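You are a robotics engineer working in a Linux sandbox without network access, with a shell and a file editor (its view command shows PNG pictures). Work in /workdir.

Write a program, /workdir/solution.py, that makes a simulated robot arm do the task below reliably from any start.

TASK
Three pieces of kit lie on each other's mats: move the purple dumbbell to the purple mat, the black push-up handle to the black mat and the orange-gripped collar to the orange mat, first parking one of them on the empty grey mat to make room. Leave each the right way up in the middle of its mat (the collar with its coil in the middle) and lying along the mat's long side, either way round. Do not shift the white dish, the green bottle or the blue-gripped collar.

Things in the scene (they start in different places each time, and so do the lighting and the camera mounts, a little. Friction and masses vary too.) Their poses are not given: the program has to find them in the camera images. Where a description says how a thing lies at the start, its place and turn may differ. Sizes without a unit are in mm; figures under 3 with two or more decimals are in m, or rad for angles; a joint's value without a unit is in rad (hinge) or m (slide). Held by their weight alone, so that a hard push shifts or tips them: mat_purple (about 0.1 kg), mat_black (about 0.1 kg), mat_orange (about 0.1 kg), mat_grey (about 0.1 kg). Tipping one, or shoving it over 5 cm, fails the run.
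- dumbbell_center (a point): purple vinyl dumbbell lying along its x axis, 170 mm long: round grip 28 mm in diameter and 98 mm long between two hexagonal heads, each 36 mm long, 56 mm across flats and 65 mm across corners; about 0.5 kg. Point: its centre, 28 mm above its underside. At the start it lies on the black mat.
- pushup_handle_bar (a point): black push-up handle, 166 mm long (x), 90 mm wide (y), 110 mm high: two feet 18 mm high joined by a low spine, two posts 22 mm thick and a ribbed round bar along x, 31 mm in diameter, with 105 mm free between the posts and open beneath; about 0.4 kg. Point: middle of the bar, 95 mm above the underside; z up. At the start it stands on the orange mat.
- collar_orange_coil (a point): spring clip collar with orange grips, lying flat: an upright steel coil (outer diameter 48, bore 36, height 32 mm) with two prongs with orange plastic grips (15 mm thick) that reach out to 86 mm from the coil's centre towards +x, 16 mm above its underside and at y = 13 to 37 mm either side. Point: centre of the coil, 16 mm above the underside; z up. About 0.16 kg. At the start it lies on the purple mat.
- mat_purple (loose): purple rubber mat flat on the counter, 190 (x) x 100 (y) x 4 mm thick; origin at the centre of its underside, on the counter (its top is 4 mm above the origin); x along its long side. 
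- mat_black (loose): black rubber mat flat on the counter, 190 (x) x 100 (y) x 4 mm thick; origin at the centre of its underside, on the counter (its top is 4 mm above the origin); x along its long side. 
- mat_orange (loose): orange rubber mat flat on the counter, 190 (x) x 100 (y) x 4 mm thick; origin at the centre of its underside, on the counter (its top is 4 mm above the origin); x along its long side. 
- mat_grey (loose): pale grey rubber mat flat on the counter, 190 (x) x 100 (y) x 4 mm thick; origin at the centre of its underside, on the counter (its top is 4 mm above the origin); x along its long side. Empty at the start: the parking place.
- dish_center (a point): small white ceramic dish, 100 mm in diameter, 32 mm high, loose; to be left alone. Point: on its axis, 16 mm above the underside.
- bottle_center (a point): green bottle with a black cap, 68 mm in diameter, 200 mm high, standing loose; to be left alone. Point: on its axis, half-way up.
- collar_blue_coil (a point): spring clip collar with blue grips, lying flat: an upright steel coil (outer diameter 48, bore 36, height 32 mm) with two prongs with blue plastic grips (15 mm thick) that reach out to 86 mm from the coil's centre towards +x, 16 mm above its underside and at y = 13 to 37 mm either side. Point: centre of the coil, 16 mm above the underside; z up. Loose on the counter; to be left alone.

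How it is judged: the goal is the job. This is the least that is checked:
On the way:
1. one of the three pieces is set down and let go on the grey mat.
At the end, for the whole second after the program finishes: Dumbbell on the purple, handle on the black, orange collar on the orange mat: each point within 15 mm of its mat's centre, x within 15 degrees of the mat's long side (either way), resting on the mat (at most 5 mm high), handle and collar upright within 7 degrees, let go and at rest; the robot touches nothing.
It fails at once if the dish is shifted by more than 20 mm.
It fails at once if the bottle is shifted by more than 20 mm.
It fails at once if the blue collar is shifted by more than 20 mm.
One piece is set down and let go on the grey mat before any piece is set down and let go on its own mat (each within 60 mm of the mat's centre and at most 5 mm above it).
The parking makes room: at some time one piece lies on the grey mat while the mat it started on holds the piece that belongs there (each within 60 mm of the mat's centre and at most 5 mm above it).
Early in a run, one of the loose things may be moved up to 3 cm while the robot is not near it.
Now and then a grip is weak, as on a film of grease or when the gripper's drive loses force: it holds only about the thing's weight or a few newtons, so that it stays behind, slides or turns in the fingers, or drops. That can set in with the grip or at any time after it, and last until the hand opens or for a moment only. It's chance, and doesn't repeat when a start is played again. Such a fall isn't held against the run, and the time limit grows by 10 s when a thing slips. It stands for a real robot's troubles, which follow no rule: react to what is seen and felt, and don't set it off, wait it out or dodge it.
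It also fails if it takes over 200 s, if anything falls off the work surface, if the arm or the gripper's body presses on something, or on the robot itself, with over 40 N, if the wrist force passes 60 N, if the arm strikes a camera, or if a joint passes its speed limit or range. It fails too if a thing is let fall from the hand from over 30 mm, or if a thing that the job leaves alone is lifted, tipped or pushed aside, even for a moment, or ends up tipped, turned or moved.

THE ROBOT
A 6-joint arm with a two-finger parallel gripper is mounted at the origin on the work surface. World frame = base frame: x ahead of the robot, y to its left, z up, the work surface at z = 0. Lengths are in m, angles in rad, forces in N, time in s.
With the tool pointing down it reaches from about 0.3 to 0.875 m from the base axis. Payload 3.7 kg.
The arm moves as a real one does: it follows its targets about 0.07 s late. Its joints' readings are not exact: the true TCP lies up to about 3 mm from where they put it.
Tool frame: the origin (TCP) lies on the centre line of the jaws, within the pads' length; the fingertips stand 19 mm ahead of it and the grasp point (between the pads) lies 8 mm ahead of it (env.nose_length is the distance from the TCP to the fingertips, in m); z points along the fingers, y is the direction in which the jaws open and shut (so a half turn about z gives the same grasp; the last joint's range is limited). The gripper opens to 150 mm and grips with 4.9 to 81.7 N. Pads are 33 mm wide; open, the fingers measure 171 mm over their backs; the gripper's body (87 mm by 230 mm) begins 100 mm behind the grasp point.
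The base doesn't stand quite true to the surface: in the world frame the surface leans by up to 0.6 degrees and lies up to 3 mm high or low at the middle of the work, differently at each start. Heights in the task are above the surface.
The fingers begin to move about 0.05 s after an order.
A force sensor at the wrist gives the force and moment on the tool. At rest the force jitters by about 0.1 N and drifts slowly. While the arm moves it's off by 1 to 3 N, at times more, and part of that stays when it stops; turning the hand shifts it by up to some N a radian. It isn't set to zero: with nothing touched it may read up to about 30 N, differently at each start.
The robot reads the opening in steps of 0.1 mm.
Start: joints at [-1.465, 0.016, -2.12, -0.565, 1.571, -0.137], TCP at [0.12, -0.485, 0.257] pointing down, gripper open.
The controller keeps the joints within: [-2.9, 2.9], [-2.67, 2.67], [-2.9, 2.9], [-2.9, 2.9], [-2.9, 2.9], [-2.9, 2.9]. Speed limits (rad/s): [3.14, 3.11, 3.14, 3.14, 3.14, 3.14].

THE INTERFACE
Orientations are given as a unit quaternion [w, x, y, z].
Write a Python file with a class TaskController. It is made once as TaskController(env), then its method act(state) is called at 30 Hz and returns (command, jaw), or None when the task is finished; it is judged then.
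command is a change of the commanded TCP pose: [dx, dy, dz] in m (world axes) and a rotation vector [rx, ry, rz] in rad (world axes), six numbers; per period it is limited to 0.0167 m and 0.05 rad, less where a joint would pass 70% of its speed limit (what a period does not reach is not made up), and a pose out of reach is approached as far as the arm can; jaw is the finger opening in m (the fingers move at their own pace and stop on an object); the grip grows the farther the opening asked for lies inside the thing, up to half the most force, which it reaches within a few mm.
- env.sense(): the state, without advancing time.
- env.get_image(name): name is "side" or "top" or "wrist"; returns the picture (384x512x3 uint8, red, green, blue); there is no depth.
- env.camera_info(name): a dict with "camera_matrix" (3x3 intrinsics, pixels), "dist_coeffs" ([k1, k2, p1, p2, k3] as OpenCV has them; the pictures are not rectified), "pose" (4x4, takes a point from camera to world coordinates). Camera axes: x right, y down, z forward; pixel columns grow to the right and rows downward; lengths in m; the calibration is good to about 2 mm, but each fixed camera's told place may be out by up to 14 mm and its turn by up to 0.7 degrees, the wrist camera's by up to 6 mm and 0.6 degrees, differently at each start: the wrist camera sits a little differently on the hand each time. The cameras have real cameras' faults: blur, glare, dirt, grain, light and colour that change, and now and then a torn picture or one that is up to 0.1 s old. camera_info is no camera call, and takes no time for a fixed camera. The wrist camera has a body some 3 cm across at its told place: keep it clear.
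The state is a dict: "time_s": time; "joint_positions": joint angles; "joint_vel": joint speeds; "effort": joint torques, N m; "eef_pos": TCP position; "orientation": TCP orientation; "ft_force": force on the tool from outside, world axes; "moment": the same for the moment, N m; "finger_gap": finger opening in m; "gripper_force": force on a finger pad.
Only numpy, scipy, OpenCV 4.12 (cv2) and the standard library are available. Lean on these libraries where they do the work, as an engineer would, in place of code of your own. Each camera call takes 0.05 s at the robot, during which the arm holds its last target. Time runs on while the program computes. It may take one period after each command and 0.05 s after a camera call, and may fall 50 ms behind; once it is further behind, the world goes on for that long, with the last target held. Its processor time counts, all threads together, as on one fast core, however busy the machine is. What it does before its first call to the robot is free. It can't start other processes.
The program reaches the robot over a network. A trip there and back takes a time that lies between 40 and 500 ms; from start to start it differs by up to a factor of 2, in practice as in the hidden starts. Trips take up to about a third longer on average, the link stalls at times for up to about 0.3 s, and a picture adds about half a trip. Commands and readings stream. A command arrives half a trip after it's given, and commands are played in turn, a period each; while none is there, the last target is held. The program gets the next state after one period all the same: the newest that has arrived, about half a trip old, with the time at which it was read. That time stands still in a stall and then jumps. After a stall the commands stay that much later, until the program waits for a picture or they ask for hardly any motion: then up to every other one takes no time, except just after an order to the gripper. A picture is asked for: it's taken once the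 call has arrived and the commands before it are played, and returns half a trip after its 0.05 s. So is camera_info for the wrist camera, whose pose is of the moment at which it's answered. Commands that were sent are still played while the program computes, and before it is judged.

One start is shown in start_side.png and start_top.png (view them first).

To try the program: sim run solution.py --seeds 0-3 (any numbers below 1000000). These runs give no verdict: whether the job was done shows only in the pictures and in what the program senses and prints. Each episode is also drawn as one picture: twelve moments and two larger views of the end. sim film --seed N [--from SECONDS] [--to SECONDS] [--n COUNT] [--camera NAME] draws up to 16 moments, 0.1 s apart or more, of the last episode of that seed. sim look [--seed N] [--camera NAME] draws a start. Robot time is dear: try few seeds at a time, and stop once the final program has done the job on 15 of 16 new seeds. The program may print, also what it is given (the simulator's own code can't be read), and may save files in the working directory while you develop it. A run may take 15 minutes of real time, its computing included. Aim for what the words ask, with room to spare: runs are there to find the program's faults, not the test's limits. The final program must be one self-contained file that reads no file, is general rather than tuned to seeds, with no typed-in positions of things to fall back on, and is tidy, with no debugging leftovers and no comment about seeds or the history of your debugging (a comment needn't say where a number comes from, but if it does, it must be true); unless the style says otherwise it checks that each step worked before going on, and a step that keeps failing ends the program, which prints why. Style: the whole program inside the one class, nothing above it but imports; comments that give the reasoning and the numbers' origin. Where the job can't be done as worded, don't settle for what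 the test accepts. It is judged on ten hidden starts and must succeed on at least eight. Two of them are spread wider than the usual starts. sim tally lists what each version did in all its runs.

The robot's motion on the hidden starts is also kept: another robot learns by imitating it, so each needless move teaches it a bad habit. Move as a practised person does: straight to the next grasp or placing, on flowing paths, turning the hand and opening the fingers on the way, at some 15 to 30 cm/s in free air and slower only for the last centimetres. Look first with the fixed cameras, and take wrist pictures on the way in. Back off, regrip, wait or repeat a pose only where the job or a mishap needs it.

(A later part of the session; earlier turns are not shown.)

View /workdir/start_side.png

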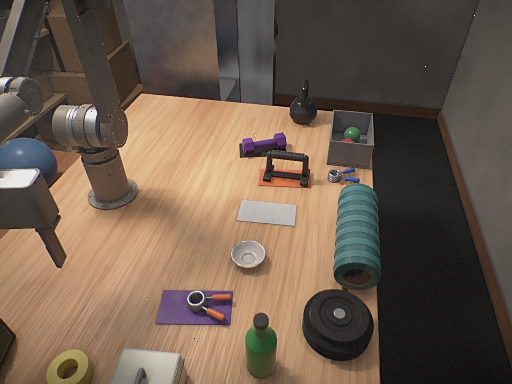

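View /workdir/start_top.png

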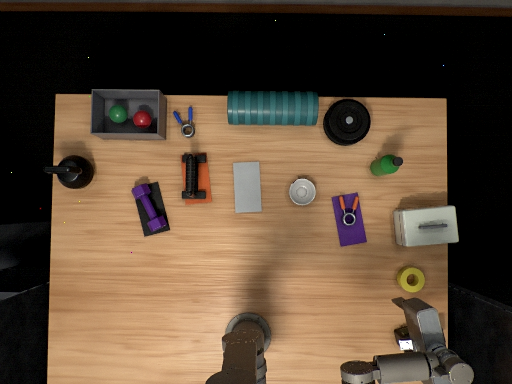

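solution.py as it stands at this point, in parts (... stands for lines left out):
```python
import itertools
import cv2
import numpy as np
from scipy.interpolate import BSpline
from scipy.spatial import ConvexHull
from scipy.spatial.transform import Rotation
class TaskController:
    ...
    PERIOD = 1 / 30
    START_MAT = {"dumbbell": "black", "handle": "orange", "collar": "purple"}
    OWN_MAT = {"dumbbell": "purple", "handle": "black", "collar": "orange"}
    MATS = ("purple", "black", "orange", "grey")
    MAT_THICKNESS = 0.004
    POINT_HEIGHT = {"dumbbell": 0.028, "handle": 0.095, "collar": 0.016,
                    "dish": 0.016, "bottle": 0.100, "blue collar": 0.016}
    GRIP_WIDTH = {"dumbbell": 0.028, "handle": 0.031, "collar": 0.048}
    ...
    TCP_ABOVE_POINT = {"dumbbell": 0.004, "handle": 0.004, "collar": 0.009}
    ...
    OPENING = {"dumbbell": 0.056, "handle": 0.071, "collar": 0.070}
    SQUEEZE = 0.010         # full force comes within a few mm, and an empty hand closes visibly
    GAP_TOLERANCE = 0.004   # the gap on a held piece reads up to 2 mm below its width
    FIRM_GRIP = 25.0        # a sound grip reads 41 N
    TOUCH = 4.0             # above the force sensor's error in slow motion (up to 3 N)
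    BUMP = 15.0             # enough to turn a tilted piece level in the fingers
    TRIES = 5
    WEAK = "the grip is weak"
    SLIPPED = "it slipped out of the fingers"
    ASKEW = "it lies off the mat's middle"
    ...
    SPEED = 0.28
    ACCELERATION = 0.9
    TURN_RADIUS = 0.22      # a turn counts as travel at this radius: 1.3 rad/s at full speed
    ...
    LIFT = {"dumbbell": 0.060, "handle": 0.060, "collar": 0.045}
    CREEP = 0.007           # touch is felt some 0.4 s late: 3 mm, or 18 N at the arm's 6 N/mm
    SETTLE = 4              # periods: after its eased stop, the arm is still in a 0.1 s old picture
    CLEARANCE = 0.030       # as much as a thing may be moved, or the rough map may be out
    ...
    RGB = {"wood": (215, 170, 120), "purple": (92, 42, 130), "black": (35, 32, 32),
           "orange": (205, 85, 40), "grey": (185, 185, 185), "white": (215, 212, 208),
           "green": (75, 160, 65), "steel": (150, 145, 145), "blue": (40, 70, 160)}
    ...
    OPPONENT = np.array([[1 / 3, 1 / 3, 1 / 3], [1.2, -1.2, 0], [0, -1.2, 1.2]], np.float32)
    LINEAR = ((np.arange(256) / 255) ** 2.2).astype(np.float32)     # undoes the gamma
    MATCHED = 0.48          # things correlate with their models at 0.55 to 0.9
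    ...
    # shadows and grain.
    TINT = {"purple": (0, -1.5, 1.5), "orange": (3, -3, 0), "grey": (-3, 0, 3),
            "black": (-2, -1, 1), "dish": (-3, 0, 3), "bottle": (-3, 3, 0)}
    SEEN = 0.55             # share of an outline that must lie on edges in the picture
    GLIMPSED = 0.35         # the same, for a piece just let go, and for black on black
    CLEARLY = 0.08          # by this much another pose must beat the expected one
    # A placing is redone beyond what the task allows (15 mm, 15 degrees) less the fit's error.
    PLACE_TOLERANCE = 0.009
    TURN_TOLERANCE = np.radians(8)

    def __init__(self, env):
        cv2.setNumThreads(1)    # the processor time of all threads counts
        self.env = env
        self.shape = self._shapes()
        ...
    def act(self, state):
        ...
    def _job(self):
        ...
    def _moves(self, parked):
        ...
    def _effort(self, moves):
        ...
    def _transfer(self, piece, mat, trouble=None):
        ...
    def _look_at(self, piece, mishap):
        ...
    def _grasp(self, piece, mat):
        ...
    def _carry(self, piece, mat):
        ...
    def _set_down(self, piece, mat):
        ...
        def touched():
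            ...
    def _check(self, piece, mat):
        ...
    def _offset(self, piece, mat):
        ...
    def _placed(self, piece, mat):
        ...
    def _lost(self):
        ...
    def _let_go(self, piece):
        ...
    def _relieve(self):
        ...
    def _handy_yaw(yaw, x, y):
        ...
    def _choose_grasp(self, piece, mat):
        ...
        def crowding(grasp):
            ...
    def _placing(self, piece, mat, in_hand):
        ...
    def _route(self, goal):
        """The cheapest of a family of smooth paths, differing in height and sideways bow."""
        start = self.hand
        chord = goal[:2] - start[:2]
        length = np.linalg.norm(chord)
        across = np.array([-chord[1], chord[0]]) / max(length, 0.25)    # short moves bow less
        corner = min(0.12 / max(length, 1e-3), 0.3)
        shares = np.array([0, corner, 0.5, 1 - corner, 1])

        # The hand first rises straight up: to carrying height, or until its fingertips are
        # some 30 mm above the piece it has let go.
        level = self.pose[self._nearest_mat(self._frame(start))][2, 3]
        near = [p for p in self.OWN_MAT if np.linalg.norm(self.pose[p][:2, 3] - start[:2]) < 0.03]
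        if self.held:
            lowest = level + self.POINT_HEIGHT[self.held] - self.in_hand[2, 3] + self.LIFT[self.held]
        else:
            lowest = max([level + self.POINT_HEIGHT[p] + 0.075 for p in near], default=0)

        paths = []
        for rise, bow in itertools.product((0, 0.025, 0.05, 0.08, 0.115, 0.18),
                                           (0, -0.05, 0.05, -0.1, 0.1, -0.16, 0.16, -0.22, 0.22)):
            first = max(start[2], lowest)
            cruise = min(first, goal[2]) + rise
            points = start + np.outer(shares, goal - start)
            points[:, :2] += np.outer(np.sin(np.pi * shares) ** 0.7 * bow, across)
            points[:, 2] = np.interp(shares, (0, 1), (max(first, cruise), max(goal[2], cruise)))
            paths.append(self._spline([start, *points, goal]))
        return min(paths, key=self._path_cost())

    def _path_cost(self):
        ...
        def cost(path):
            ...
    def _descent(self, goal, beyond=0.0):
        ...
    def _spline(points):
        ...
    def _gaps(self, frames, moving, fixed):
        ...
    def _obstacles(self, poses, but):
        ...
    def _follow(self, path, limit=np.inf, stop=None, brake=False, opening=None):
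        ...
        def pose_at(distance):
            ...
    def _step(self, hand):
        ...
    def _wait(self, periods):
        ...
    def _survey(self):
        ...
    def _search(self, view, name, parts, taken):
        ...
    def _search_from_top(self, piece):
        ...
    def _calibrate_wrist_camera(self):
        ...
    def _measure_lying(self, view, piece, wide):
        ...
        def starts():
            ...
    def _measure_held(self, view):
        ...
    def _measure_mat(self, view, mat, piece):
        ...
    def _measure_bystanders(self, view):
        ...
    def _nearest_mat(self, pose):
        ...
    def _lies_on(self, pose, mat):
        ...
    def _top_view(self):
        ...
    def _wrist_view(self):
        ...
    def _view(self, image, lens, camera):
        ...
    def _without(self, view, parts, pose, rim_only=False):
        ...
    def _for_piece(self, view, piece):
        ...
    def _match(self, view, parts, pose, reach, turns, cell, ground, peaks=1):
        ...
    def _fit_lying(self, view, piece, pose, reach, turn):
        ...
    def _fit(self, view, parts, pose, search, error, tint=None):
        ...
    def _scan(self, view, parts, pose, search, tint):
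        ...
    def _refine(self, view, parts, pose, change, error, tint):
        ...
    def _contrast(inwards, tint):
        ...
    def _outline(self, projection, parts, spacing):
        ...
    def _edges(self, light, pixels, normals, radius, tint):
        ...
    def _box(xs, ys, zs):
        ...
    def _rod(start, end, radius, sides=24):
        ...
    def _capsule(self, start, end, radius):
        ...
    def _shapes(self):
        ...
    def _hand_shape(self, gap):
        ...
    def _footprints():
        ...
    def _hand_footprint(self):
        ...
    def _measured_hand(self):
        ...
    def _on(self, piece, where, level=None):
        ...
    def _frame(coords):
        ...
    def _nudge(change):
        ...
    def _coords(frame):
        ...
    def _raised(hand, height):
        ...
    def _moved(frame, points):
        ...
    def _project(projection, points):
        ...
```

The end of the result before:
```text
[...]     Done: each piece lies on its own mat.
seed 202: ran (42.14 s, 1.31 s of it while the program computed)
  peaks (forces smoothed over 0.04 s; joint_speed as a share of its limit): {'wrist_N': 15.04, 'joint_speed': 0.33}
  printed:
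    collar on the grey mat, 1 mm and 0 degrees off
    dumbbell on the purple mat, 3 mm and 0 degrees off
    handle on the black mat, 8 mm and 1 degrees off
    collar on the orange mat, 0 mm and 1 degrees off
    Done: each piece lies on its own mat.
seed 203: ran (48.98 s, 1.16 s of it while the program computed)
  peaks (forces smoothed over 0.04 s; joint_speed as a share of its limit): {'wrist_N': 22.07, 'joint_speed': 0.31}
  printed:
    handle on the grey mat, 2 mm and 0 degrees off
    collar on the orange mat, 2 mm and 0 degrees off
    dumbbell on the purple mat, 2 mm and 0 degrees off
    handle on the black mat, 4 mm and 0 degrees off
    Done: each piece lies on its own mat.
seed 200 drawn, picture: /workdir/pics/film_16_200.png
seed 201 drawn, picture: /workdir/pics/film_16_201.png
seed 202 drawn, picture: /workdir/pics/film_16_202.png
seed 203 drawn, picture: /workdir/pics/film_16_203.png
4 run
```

```bash
cd /workdir; cat > ends.py <<'E'
import cv2,numpy as np,sys
R=[]
for f in sys.argv[1:]:
    im=cv2.imread(f); w=im[675:1075,100:450]; t=im[800:1040,650:1150]
    R.append(np.hstack([cv2.resize(w,None,fx=1.2,fy=1.2,interpolation=cv2.INTER_CUBIC),cv2.resize(t,None,fx=2,fy=2,interpolation=cv2.INTER_CUBIC)]))
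cv2.imwrite('z.png',((np.vstack(R)/255.)**.7*255).astype(np.uint8))
E
python3 ends.py pics/film_16_20?.png
```

View /workdir/z.png

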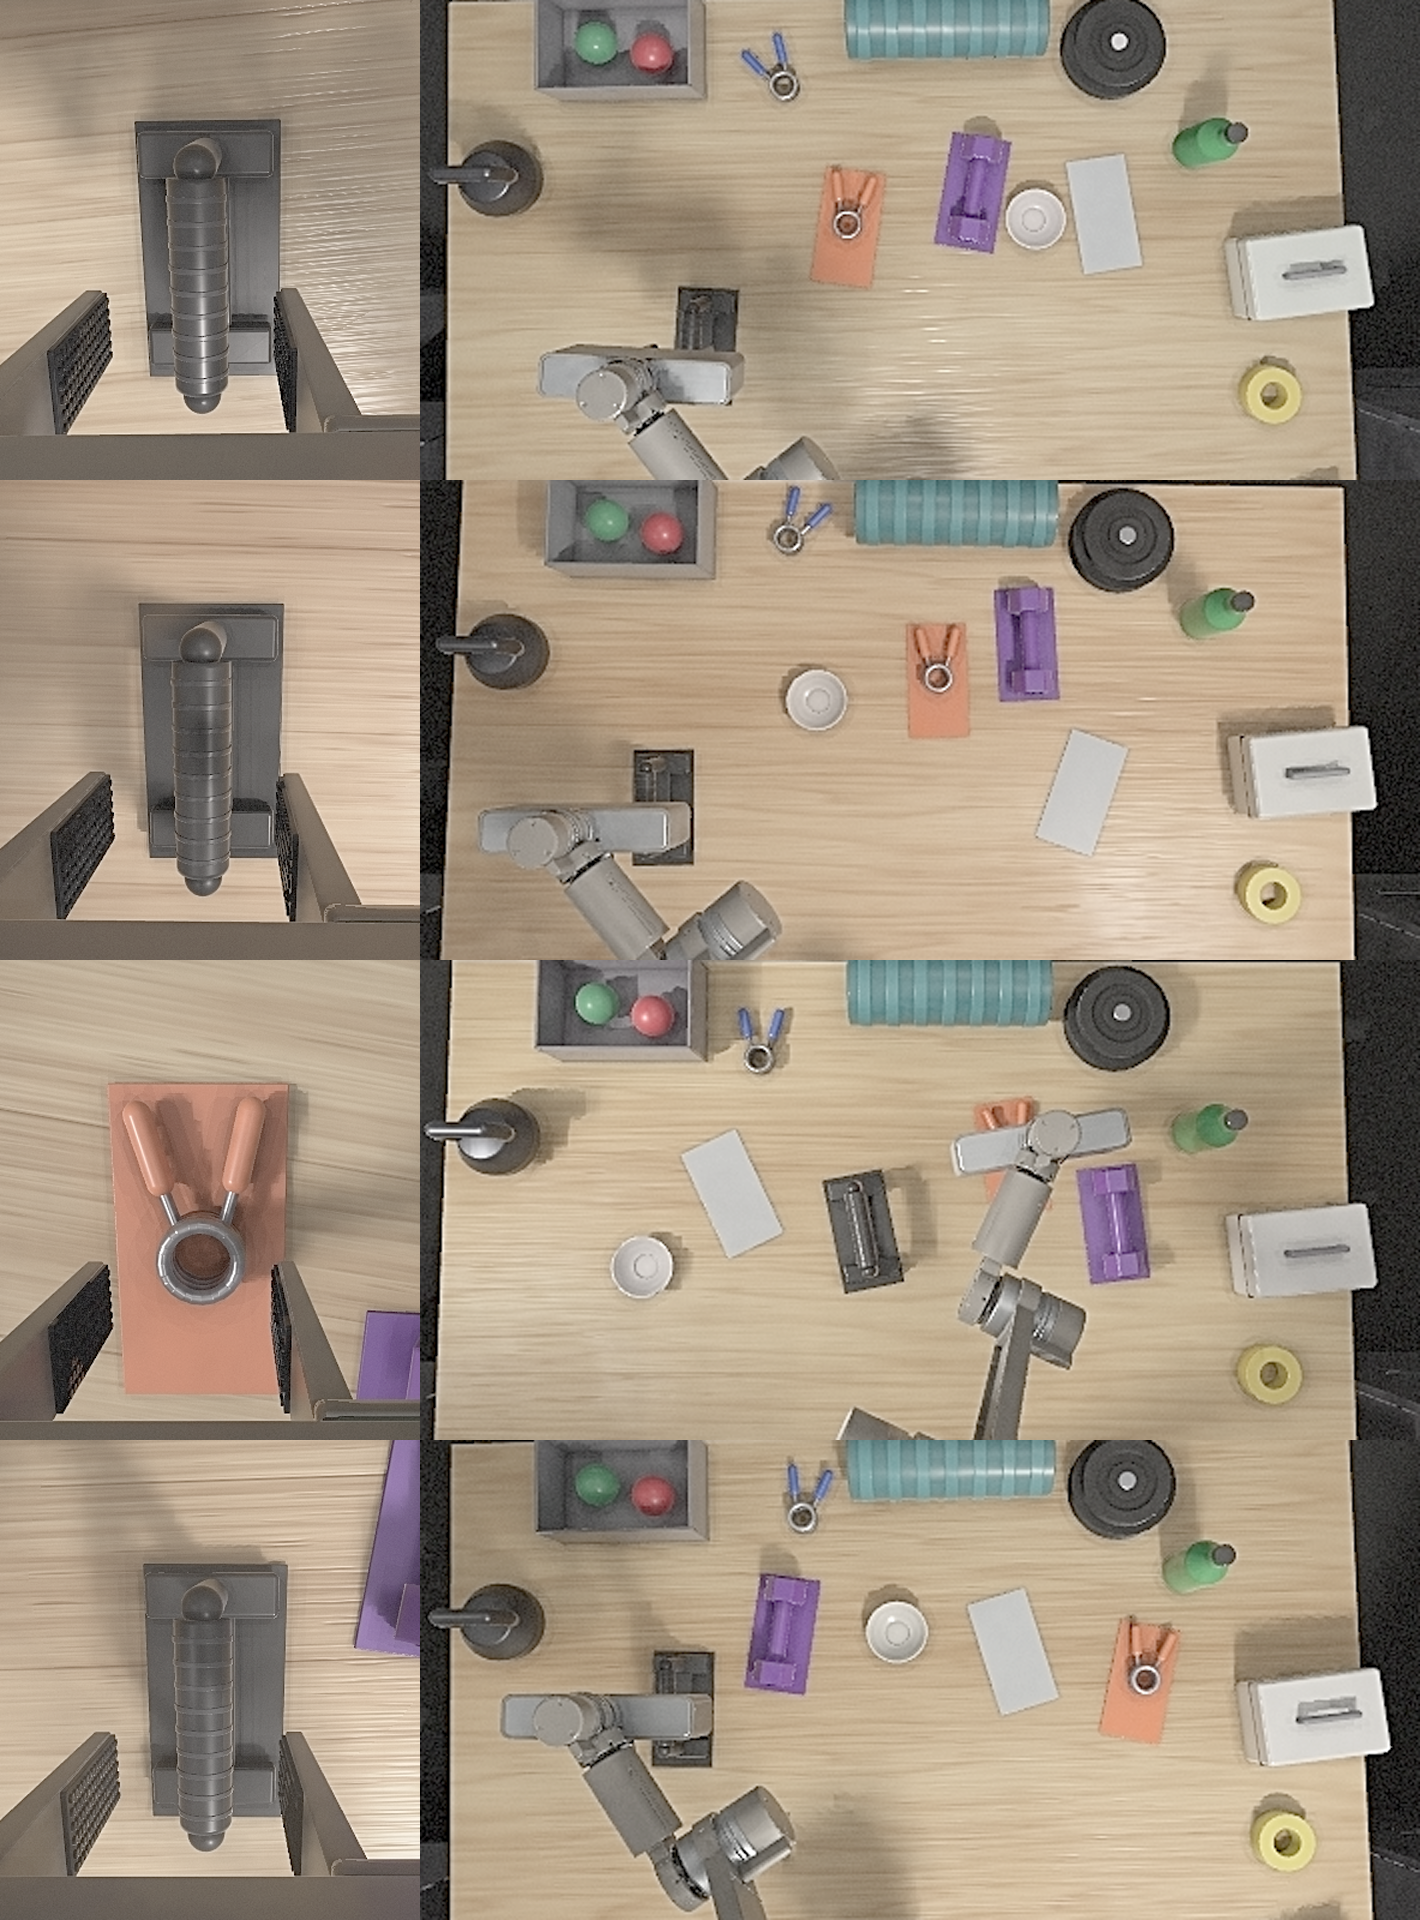

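```bash
cd /workdir; python3 - <<'E'
s=open('solution.py').read()
def rep(a,b,n=1):
    global s
    assert s.count(a)==n,(a,s.count(a)); s=s.replace(a,b)
rep("PLACE_TOLERANCE = 0.009","PLACE_TOLERANCE = 0.010")
rep('''            lowest = level + self.POINT_HEIGHT[self.held] - self.in_hand[2, 3] + self.LIFT[self.held]
''','''            resting = level + self.POINT_HEIGHT[self.held] - self.in_hand[2, 3]
            lowest = resting + self.LIFT[self.held]
''')
open('solution.py','w').write(s)
E
sed -n 225,385p solution.py; sim run solution.py --seeds 204-211
```

```text
                return self.SLIPPED
            self._measure_held(view)
            if self._measure_mat(view, mat, piece):
                self._measure_bystanders(view)
                return None
        raise RuntimeError(f"the {mat} mat cannot be found")

    def _set_down(self, piece, mat):
        """Lower the piece, creeping from just above the expected height until it is felt."""
        goal = self._placing(piece, mat, self.in_hand)
        force = self.state["ft_force"][2]
        path = self._descent(goal, beyond=0.012)
        above = np.maximum(path[:, 2] - goal[2] - 0.001, 0)

        def touched():
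            # Well above the mat, a light touch is one end of a tilted piece: press it level.
            early = self.state["eef_pos"][2] > goal[2] + 0.006
            return self.state["ft_force"][2] - force > (self.BUMP if early else self.TOUCH)

        yield from self._follow(path, limit=self.CREEP + 2.2 * above,
                                stop=lambda: self._lost() or touched())
        if self._lost():
            return self.SLIPPED
        self.pose[piece] = self._on(piece, self._measured_hand() @ self.in_hand,
                                    self.pose[mat][2, 3])
        yield from self._let_go(piece)
        return None

    def _check(self, piece, mat):
        """With the fingers just open: does the piece lie in the middle of the mat?"""
        view = self._wrist_view()
        self._measure_mat(view, mat, piece)
        view = self._for_piece(view, piece)
        pose, seen = self._fit_lying(view, piece, self.pose[piece], 0, 0)
        shifted, more = self._fit_lying(view, piece, self.pose[piece], 0.02, 0.2)
        if more > seen + self.CLEARLY:
            pose, seen = shifted, more
        if seen < self.GLIMPSED:
            return "it is not seen where it was let go"
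        self.pose[piece] = pose
        return None if self._placed(piece, mat) else self.ASKEW

    def _offset(self, piece, mat):
        """Distance from the mat's middle, and angle to its long side either way round."""
        x, y, _, yaw, _ = self._coords(np.linalg.inv(self.pose[mat]) @ self.pose[piece])
        return np.hypot(x, y), np.arcsin(abs(np.sin(yaw)))

    def _placed(self, piece, mat):
        distance, angle = self._offset(piece, mat)
        return distance < self.PLACE_TOLERANCE and angle < self.TURN_TOLERANCE

    def _lost(self):
        """Whether the hand is empty. If newly so, the piece is taken to lie below it."""
        piece = self.held
        if piece and self.state["finger_gap"] < self.GRIP_WIDTH[piece] - self.GAP_TOLERANCE:
            pose = self._measured_hand() @ self.in_hand
            pose = self._on(piece, pose, self.pose[self._nearest_mat(pose)][2, 3])
            if np.linalg.norm((pose - self.pose[piece])[:2, 3]) > 0.03:     # it fell on the way
                for other in self.done - {piece}:
                    discs = self._obstacles({other: self.pose[other]}, but=None)
                    if self._gaps(pose[None], self.footprint[piece], discs)[0].min() < 0.04:
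                        self.struck.add(other)
            self.pose[piece], self.held = pose, None
        return self.held is None

    def _let_go(self, piece):
        self.jaw, self.held = self.OPENING[piece], None
        yield from self._relieve()
        yield from self._wait(6)    # with the 3 periods above, the fingers' time to open

    def _relieve(self):
        """Take back what was commanded beyond the height that the arm is known to have reached."""
        start, excess = self.hand, max(self.state["eef_pos"][2] - self.hand[2], 0)
        for share in (0.5, 0.85, 1):
            yield self._step(self._raised(start, share * excess))

    # ------------------------------------------------------------------ hand poses

    @staticmethod
    def _handy_yaw(yaw, x, y):
        """Of two yaws half a turn apart, the one with the wrist camera facing outwards.

        That keeps the last joint within about 140 degrees of its middle.
        """
        outwards = np.arctan2(y, x) / 2
        return outwards + (yaw - outwards + np.pi / 2) % np.pi - np.pi / 2

    def _choose_grasp(self, piece, mat):
        """Square on, unless a slant keeps the hand clearer of things here or at the mat.

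        The round coil can be gripped at a turn, a bar with the hand leaning along it.
        """
        x, y, z, yaw, _ = self._coords(self.pose[piece])
        square = np.array([x, y, z + self.TCP_ABOVE_POINT[piece], self._handy_yaw(yaw, x, y), 0])
        slant = np.array([0, 0, 0, 0.45, 0] if piece == "collar" else [0, 0, 0.002, 0, 0.26])
        others = self._obstacles(self.pose, but=piece)

        def crowding(grasp):
            in_hand = np.linalg.inv(self._frame(grasp)) @ self.pose[piece]
            ends = self._frame(np.array([grasp, self._placing(piece, mat, in_hand)]))
            aside, above = self._gaps(ends, self._hand_footprint(), others)
            gaps = np.maximum(aside, 4 * above)     # heights are known better than places
            return np.maximum(0.02 - gaps.min(axis=(1, 2)), 0).sum()

        options = [square, square + slant, square + slant * [1, 1, 1, -1, -1]]
        return options[np.argmin([crowding(g) + 0.003 * (g is not square) for g in options])]

    def _placing(self, piece, mat, in_hand):
        """The hand pose that lays the piece level along the middle of the mat."""
        options = [self._coords(self._on(piece, self.pose[mat]) @ self._frame([0, 0, 0, turn, 0])
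                                @ np.linalg.inv(in_hand)) for turn in (0, np.pi)]
        return min(options, key=lambda h: abs(h[3] - self._handy_yaw(h[3], h[0], h[1])))

    # ------------------------------------------------------------------ paths

    def _route(self, goal):
        """The cheapest of a family of smooth paths, differing in height and sideways bow."""
        start = self.hand
        chord = goal[:2] - start[:2]
        length = np.linalg.norm(chord)
        across = np.array([-chord[1], chord[0]]) / max(length, 0.25)    # short moves bow less
        corner = min(0.12 / max(length, 1e-3), 0.3)
        shares = np.array([0, corner, 0.5, 1 - corner, 1])

        # The hand first rises straight up: to carrying height, or until its fingertips are
        # some 30 mm above the piece it has let go.
        level = self.pose[self._nearest_mat(self._frame(start))][2, 3]
        near = [p for p in self.OWN_MAT if np.linalg.norm(self.pose[p][:2, 3] - start[:2]) < 0.03]
        if self.held:
            resting = level + self.POINT_HEIGHT[self.held] - self.in_hand[2, 3]
            lowest = resting + self.LIFT[self.held]
        else:
            lowest = max([level + self.POINT_HEIGHT[p] + 0.075 for p in near], default=0)

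        paths = []
        for rise, bow in itertools.product((0, 0.025, 0.05, 0.08, 0.115, 0.18),
                                           (0, -0.05, 0.05, -0.1, 0.1, -0.16, 0.16, -0.22, 0.22)):
            first = max(start[2], lowest)
            cruise = min(first, goal[2]) + rise
            points = start + np.outer(shares, goal - start)
            points[:, :2] += np.outer(np.sin(np.pi * shares) ** 0.7 * bow, across)
            points[:, 2] = np.interp(shares, (0, 1), (max(first, cruise), max(goal[2], cruise)))
            paths.append(self._spline([start, *points, goal]))
        return min(paths, key=self._path_cost())

    def _path_cost(self):
        """A function that prices a path in metres: its length plus surcharges."""
        others = self._obstacles(self.pose, but=self.held)
        hand = self._hand_footprint()
        # The clutter round the counter is not modelled: stay between the mats and the base.
        free = ConvexHull([self.pose[m][:2, 3] for m in self.MATS] + [self.hand[:2], (0, 0)])

        def cost(path):
            path = path[::3]
            steps = np.linalg.norm(np.gradient(path[:, :3], axis=0), axis=1)
            frames = self._frame(path)
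            gap = np.maximum(*self._gaps(frames, hand, others)).min(axis=(1, 2))
            rate = np.ones(len(path))
            if self.held:
                load = frames @ self.in_hand
                aside, above = self._gaps(load, self.footprint[self.held], others)
seed 204: ran (42.49 s, 1.22 s of it while the program computed)
  peaks (forces smoothed over 0.04 s; joint_speed as a share of its limit): {'wrist_N': 17.36, 'joint_speed': 0.34}
  printed:
    collar on the grey mat, 2 mm and 0 degrees off
    dumbbell on the purple mat, 1 mm and 0 degrees off
    handle on the black mat, 2 mm and 0 degrees off
    collar on the orange mat, 2 mm and 0 degrees off
    Done: each piece lies on its own mat.
seed 205: ran (41.66 s, 1.19 s of it while the program computed)
  peaks (forces smoothed over 0.04 s; joint_speed as a share of its limit): {'wrist_N': 22.27, 'joint_speed': 0.27}
  printed:
    dumbbell on the grey mat, 2 mm and 0 degrees off
    handle on the black mat, 2 mm and 0 degrees off
    collar on the orange mat, 1 mm and 0 degrees off
    dumbbell on the purple mat, 3 mm and 0 degrees off
    Done: each piece lies on its own mat.
seed 206: ran (44.72 s, 1.23 s of it while the program computed)
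  peaks (forces smoothed over 0.04 s; joint_speed as a share of its limit): {'wrist_N': 15.33, 'joint_speed': 0.38}
  printed:
    handle on the grey mat, 3 mm and 0 degrees off
    collar on the orange mat, 2 mm and 0 degrees off
    dumbbell on the purple mat, 1 mm and 1 degrees off
    handle on the black mat, 2 mm and 0 degrees off
    Done: each piece lies on its own mat.
seed 207: ran (44.14 s, 1.12 s of it while the program computed)
  peaks (forces smoothed over 0.04 s; joint_speed as a share of its limit): {'wrist_N': 22.78, 'joint_speed': 0.3}
  printed:
    dumbbell on the grey mat, 3 mm and 1 degrees off
    handle on the black mat, 3 mm and 0 degrees off
    collar on the orange mat, 2 mm and 0 degrees off
    dumbbell on the purple mat, 4 mm and 1 degrees off
    Done: each piece lies on its own mat.
seed 208: ran (43.64 s, 0.98 s of it while the program computed)
  peaks (forces smoothed over 0.04 s; joint_speed as a share of its limit): {'wrist_N': 23.26, 'joint_speed': 0.28}
  printed:
    dumbbell on the grey mat, 2 mm and 1 degrees off
    handle on the black mat, 5 mm and 0 degrees off
    collar on the orange mat, 2 mm and 0 degrees off
    dumbbell on the purple mat, 1 mm and 1 degrees off
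    Done: each piece lies on its own mat.
seed 209: ran (47.83 s, 1.26 s of it while the program computed)
  peaks (forces smoothed over 0.04 s; joint_speed as a share of its limit): {'wrist_N': 19.82, 'joint_speed': 0.41}
  printed:
    handle on the grey mat, 3 mm and 0 degrees off
    collar to the orange mat: it slipped out of the fingers
    collar on the orange mat, 2 mm and 0 degrees off
    dumbbell on the purple mat, 2 mm and 0 degrees off
    handle on the black mat, 2 mm and 0 degrees off
    Done: each piece lies on its own mat.
seed 210: ran (42.35 s, 1.11 s of it while the program computed)
  peaks (forces smoothed over 0.04 s; joint_speed as a share of its limit): {'wrist_N': 21.74, 'joint_speed': 0.39}
  printed:
    dumbbell on the grey mat, 2 mm and 0 degrees off
    handle on the black mat, 6 mm and 0 degrees off
    collar on the orange mat, 1 mm and 1 degrees off
    dumbbell on the purple mat, 2 mm and 1 degrees off
    Done: each piece lies on its own mat.
seed 211: ran (47.47 s, 1.23 s of it while the program computed)
  peaks (forces smoothed over 0.04 s; joint_speed as a share of its limit): {'wrist_N': 28.71, 'joint_speed': 0.28}
  printed:
    dumbbell on the grey mat, 2 mm and 0 degrees off
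    handle on the black mat, 5 mm and 0 degrees off
    collar on the orange mat, 2 mm and 0 degrees off
    dumbbell on the purple mat, 3 mm and 0 degrees off
    Done: each piece lies on its own mat.
seed 204 drawn, picture: /workdir/pics/film_24_204.png
seed 205 drawn, picture: /workdir/pics/film_24_205.png
seed 206 drawn, picture: /workdir/pics/film_24_206.png
seed 207 drawn, picture: /workdir/pics/film_24_207.png
seed 208 drawn, picture: /workdir/pics/film_24_208.png
seed 209 drawn, picture: /workdir/pics/film_24_209.png
seed 210 drawn, picture: /workdir/pics/film_24_210.png
seed 211 drawn, picture: /workdir/pics/film_24_211.png
8 run
```

```bash
cd /workdir; cat > ends.py <<'E'
import cv2,numpy as np,sys
R=[]
for f in sys.argv[1:]:
    im=cv2.imread(f); a=im[0:225,0:300]; b=im[450:675,900:1200]
    bl=cv2.resize(np.clip(128+1.2*(b.astype(int)-a),0,255).astype(np.uint8)[25:,70:250],(324,360),interpolation=cv2.INTER_CUBIC)
    t=((cv2.resize(im[790:1030,690:1090],(600,360),interpolation=cv2.INTER_CUBIC)/255.)**.7*255).astype(np.uint8); cv2.putText(t,f[-7:-4],(5,350),0,.7,(0,0,255),2)
    R.append(np.hstack([bl,t]))
cv2.imwrite('z.png',np.vstack([np.hstack(R[i:i+2]) for i in range(0,len(R),2)]))
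E
python3 ends.py pics/film_24_2*.png
```

View /workdir/z.png

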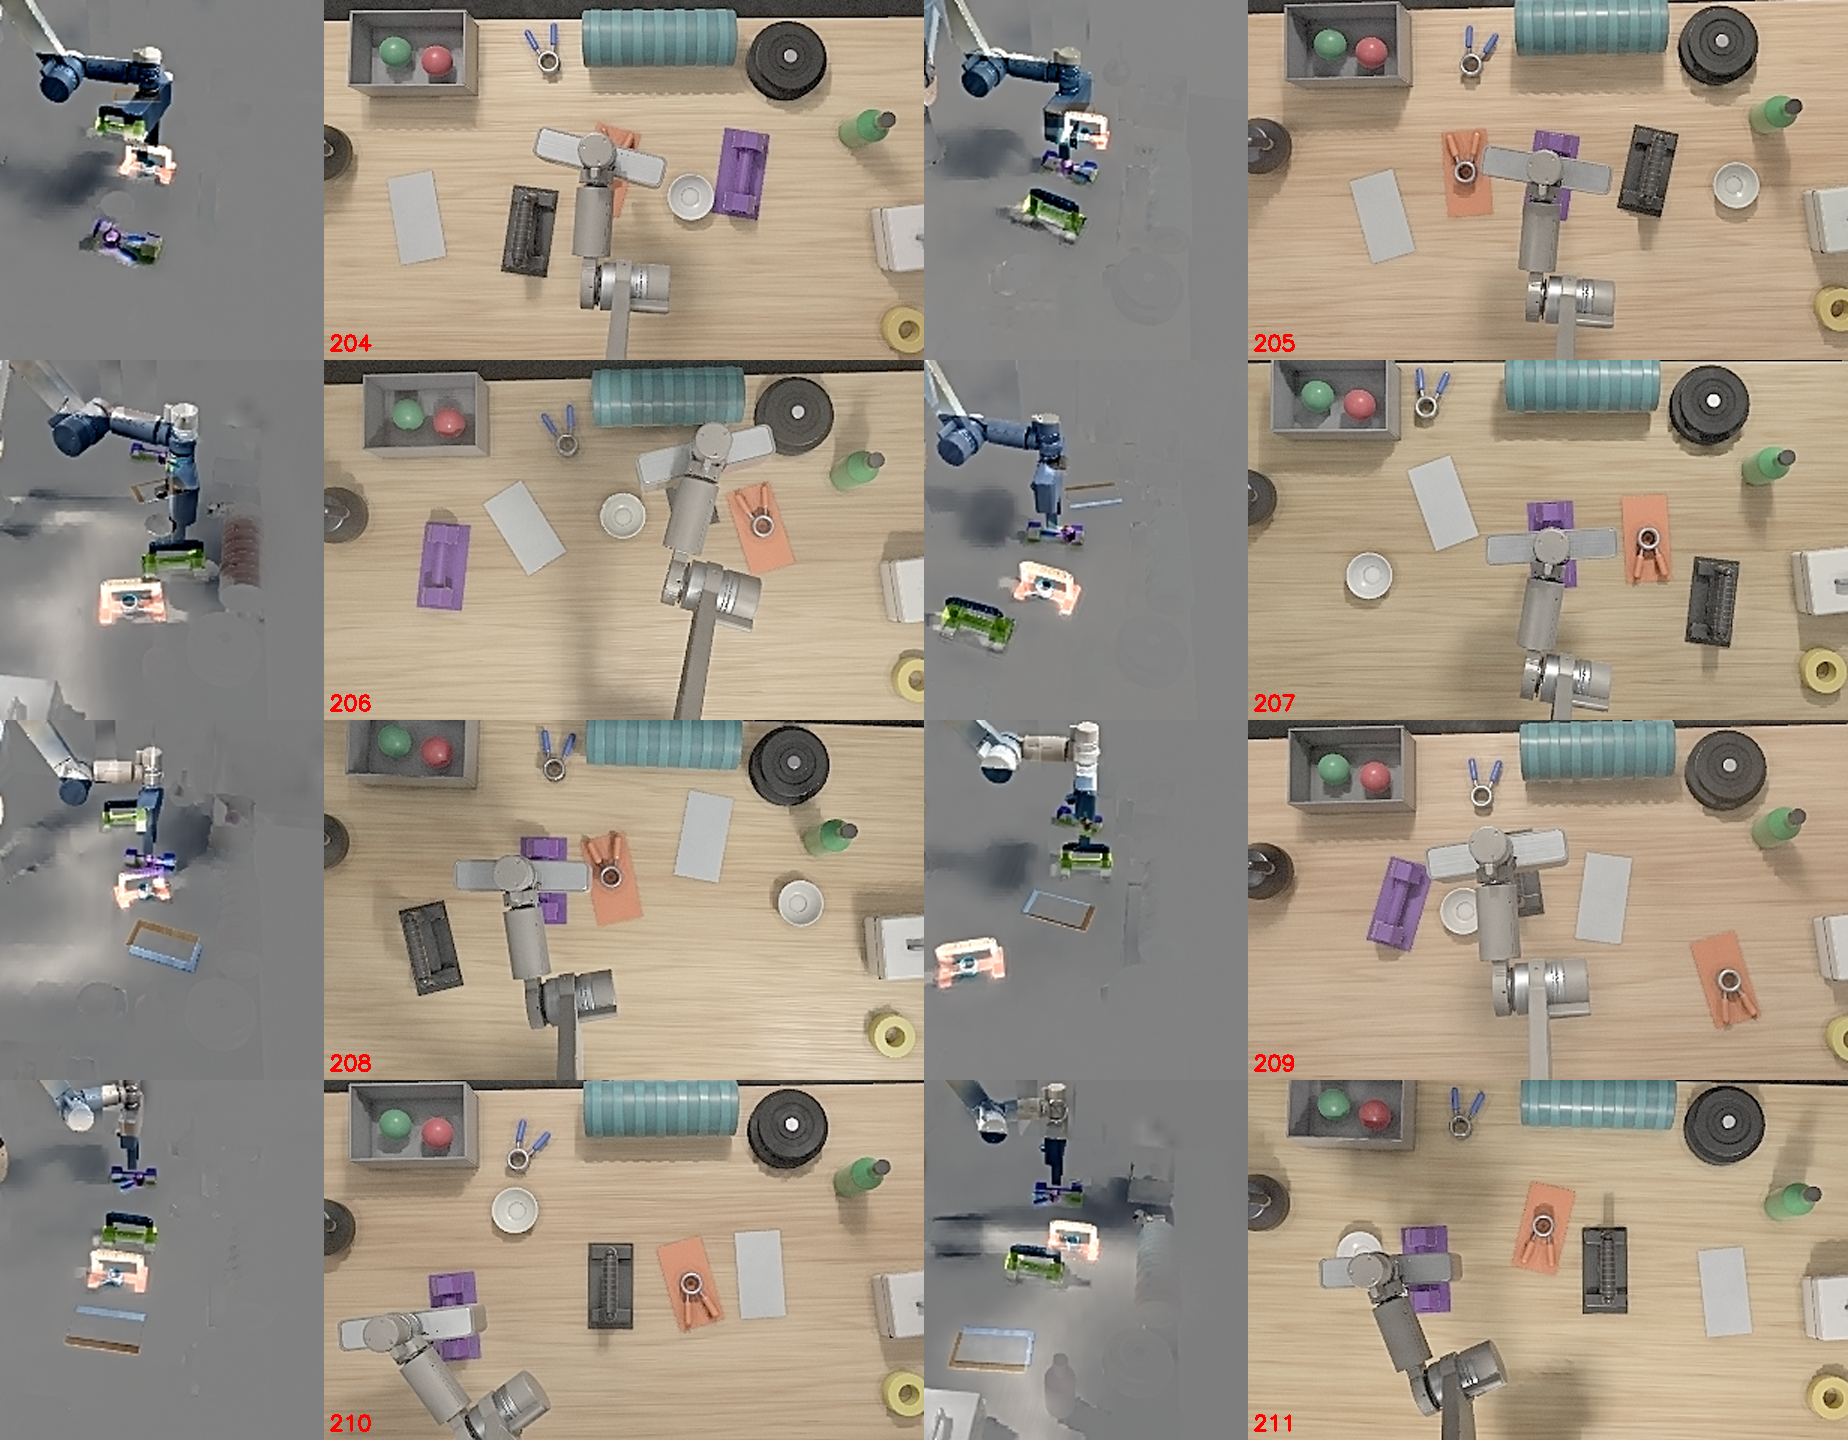

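```bash
cd /workdir; sim run solution.py --seeds 212-219 | grep -v drawn; python3 ends.py pics/film_32_2*.png
```

View /workdir/z.png

```text
seed 212: ran (44.16 s, 1.09 s of it while the program computed)
  peaks (forces smoothed over 0.04 s; joint_speed as a share of its limit): {'wrist_N': 17.83, 'joint_speed': 0.3}
  printed:
    handle on the grey mat, 2 mm and 0 degrees off
    collar on the orange mat, 2 mm and 0 degrees off
    dumbbell on the purple mat, 3 mm and 1 degrees off
    handle on the black mat, 0 mm and 1 degrees off
    Done: each piece lies on its own mat.
seed 213: ran (40.0 s, 1.24 s of it while the program computed)
  peaks (forces smoothed over 0.04 s; joint_speed as a share of its limit): {'wrist_N': 16.92, 'joint_speed': 0.35}
  printed:
    collar on the grey mat, 1 mm and 0 degrees off
    dumbbell on the purple mat, 2 mm and 1 degrees off
    handle on the black mat, 1 mm and 0 degrees off
    collar on the orange mat, 2 mm and 0 degrees off
    Done: each piece lies on its own mat.
seed 214: ran (45.81 s, 1.12 s of it while the program computed)
  peaks (forces smoothed over 0.04 s; joint_speed as a share of its limit): {'wrist_N': 24.09, 'joint_speed': 0.32}
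  printed:
    dumbbell on the grey mat, 2 mm and 1 degrees off
    handle on the black mat, 2 mm and 0 degrees off
    collar on the orange mat, 3 mm and 0 degrees off
    dumbbell on the purple mat, 3 mm and 0 degrees off
    Done: each piece lies on its own mat.
seed 215: ran (42.6 s, 1.07 s of it while the program computed)
  peaks (forces smoothed over 0.04 s; joint_speed as a share of its limit): {'wrist_N': 15.12, 'joint_speed': 0.34}
  printed:
    handle on the grey mat, 2 mm and 0 degrees off
    collar on the orange mat, 1 mm and 0 degrees off
    dumbbell on the purple mat, 1 mm and 0 degrees off
    handle on the black mat, 2 mm and 0 degrees off
    Done: each piece lies on its own mat.
seed 216: ran (46.28 s, 1.28 s of it while the program computed)
  peaks (forces smoothed over 0.04 s; joint_speed as a share of its limit): {'wrist_N': 20.98, 'joint_speed': 0.32}
  printed:
    dumbbell on the grey mat, 3 mm and 0 degrees off
    handle on the black mat, 1 mm and 1 degrees off
    collar on the orange mat, 2 mm and 0 degrees off
    dumbbell on the purple mat, 1 mm and 0 degrees off
    Done: each piece lies on its own mat.
seed 217: ran (50.23 s, 1.18 s of it while the program computed)
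  peaks (forces smoothed over 0.04 s; joint_speed as a share of its limit): {'wrist_N': 19.31, 'joint_speed': 0.36}
  printed:
    dumbbell on the grey mat, 3 mm and 0 degrees off
    handle on the black mat, 3 mm and 0 degrees off
    collar on the orange mat, 0 mm and 0 degrees off
    dumbbell on the purple mat, 3 mm and 0 degrees off
    Done: each piece lies on its own mat.
seed 218: ran (46.41 s, 1.32 s of it while the program computed)
  peaks (forces smoothed over 0.04 s; joint_speed as a share of its limit): {'wrist_N': 22.61, 'joint_speed': 0.29}
  printed:
    collar on the grey mat, 6 mm and 0 degrees off
    dumbbell on the purple mat, 5 mm and 1 degrees off
    handle on the black mat, 3 mm and 1 degrees off
    collar on the orange mat, 1 mm and 0 degrees off
    Done: each piece lies on its own mat.
seed 219: ran (45.49 s, 1.25 s of it while the program computed)
  peaks (forces smoothed over 0.04 s; joint_speed as a share of its limit): {'wrist_N': 20.43, 'joint_speed': 0.36}
  printed:
    collar on the grey mat, 2 mm and 0 degrees off
    dumbbell on the purple mat, 2 mm and 1 degrees off
    handle on the black mat, 1 mm and 0 degrees off
    collar on the orange mat, 2 mm and 0 degrees off
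    Done: each piece lies on its own mat.
8 run
```

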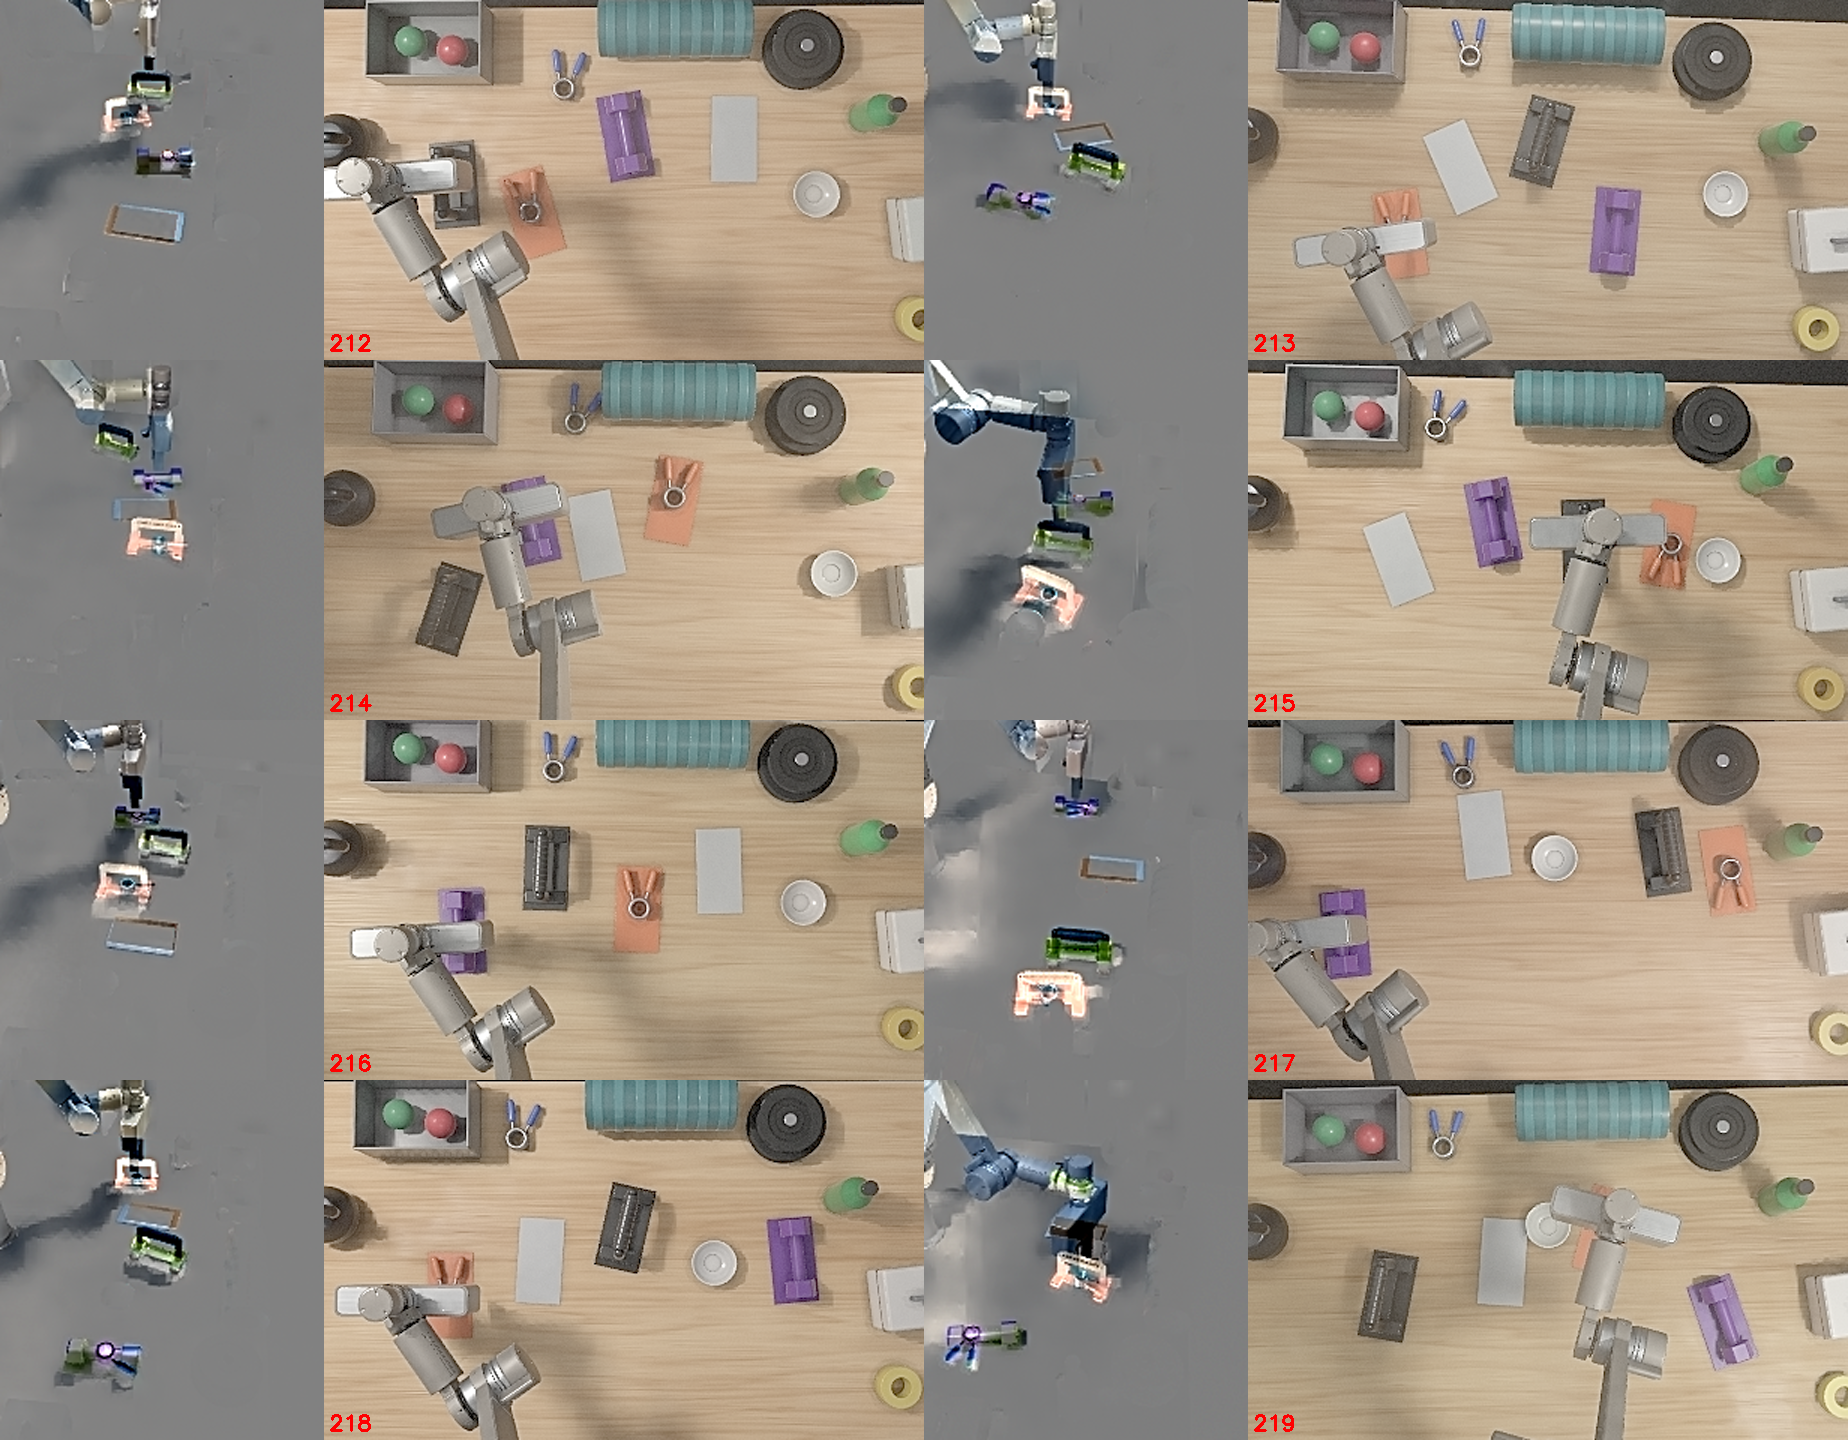

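```bash
cd /workdir && sim tally; python3 -m py_compile solution.py && echo ok; wc -l solution.py; head -30 solution.py
```

```text
version 1, probe.py: 2 runs, on seeds 0-1; peak wrist force 0 N, highest fall 0 mm, largest shift of a thing to be left alone 0 mm
version 2, probe2.py: 2 runs, on seeds 15,31; peak wrist force 26 N, highest fall 0 mm, largest shift of a thing to be left alone 0 mm
version 3, dev.py: 1 runs, on seeds 0; peak wrist force 23 N, highest fall 0 mm, largest shift of a thing to be left alone 0 mm
version 4, dev.py: 4 runs, on seeds 1-4; peak wrist force 30 N, highest fall 0 mm, largest shift of a thing to be left alone 0 mm
version 5, drop.py: 1 runs, on seeds 5; peak wrist force 28 N, highest fall 60 mm, largest shift of a thing to be left alone 40 mm
version 6, drop.py: 2 runs, on seeds 6-7; peak wrist force 21 N, highest fall 114 mm, largest shift of a thing to be left alone 0 mm
version 7, solution.py: 4 runs, on seeds 200-203; peak wrist force 31 N, highest fall 0 mm, largest shift of a thing to be left alone 0 mm
version 8, solution.py as it stands: 16 runs, on seeds 204-219; peak wrist force 29 N, highest fall 0 mm, largest shift of a thing to be left alone 0 mm
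ok
982 solution.py
import itertools

import cv2
import numpy as np
from scipy.interpolate import BSpline
from scipy.spatial import ConvexHull
from scipy.spatial.transform import Rotation


class TaskController:
    """Moves three pieces of gym kit to their own mats, parking one on the grey mat first.

    The top camera gives a rough map (it may be 30 mm out). Each grasp and each placing is
    aimed from one wrist picture taken on the way in, by fitting the outlines of 3D models.
    A placing ends by touch, and is checked in a picture taken as the fingers open.

    A thing's pose is a 4x4 matrix at the point named in the task (a mat's: the middle of its
    top). The hand's pose is (x, y, z, yaw, pitch) of a frame at the TCP with z up the fingers,
    y across the jaws and x towards the wrist camera. Units are m, rad, N and s, unless a
    comment says mm. The job is a generator that yields one command per period.
    """

    # ---- From the task's description.
    PERIOD = 1 / 30
    START_MAT = {"dumbbell": "black", "handle": "orange", "collar": "purple"}
    OWN_MAT = {"dumbbell": "purple", "handle": "black", "collar": "orange"}
    MATS = ("purple", "black", "orange", "grey")
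    MAT_THICKNESS = 0.004
    POINT_HEIGHT = {"dumbbell": 0.028, "handle": 0.095, "collar": 0.016,
                    "dish": 0.016, "bottle": 0.100, "blue collar": 0.016}
```

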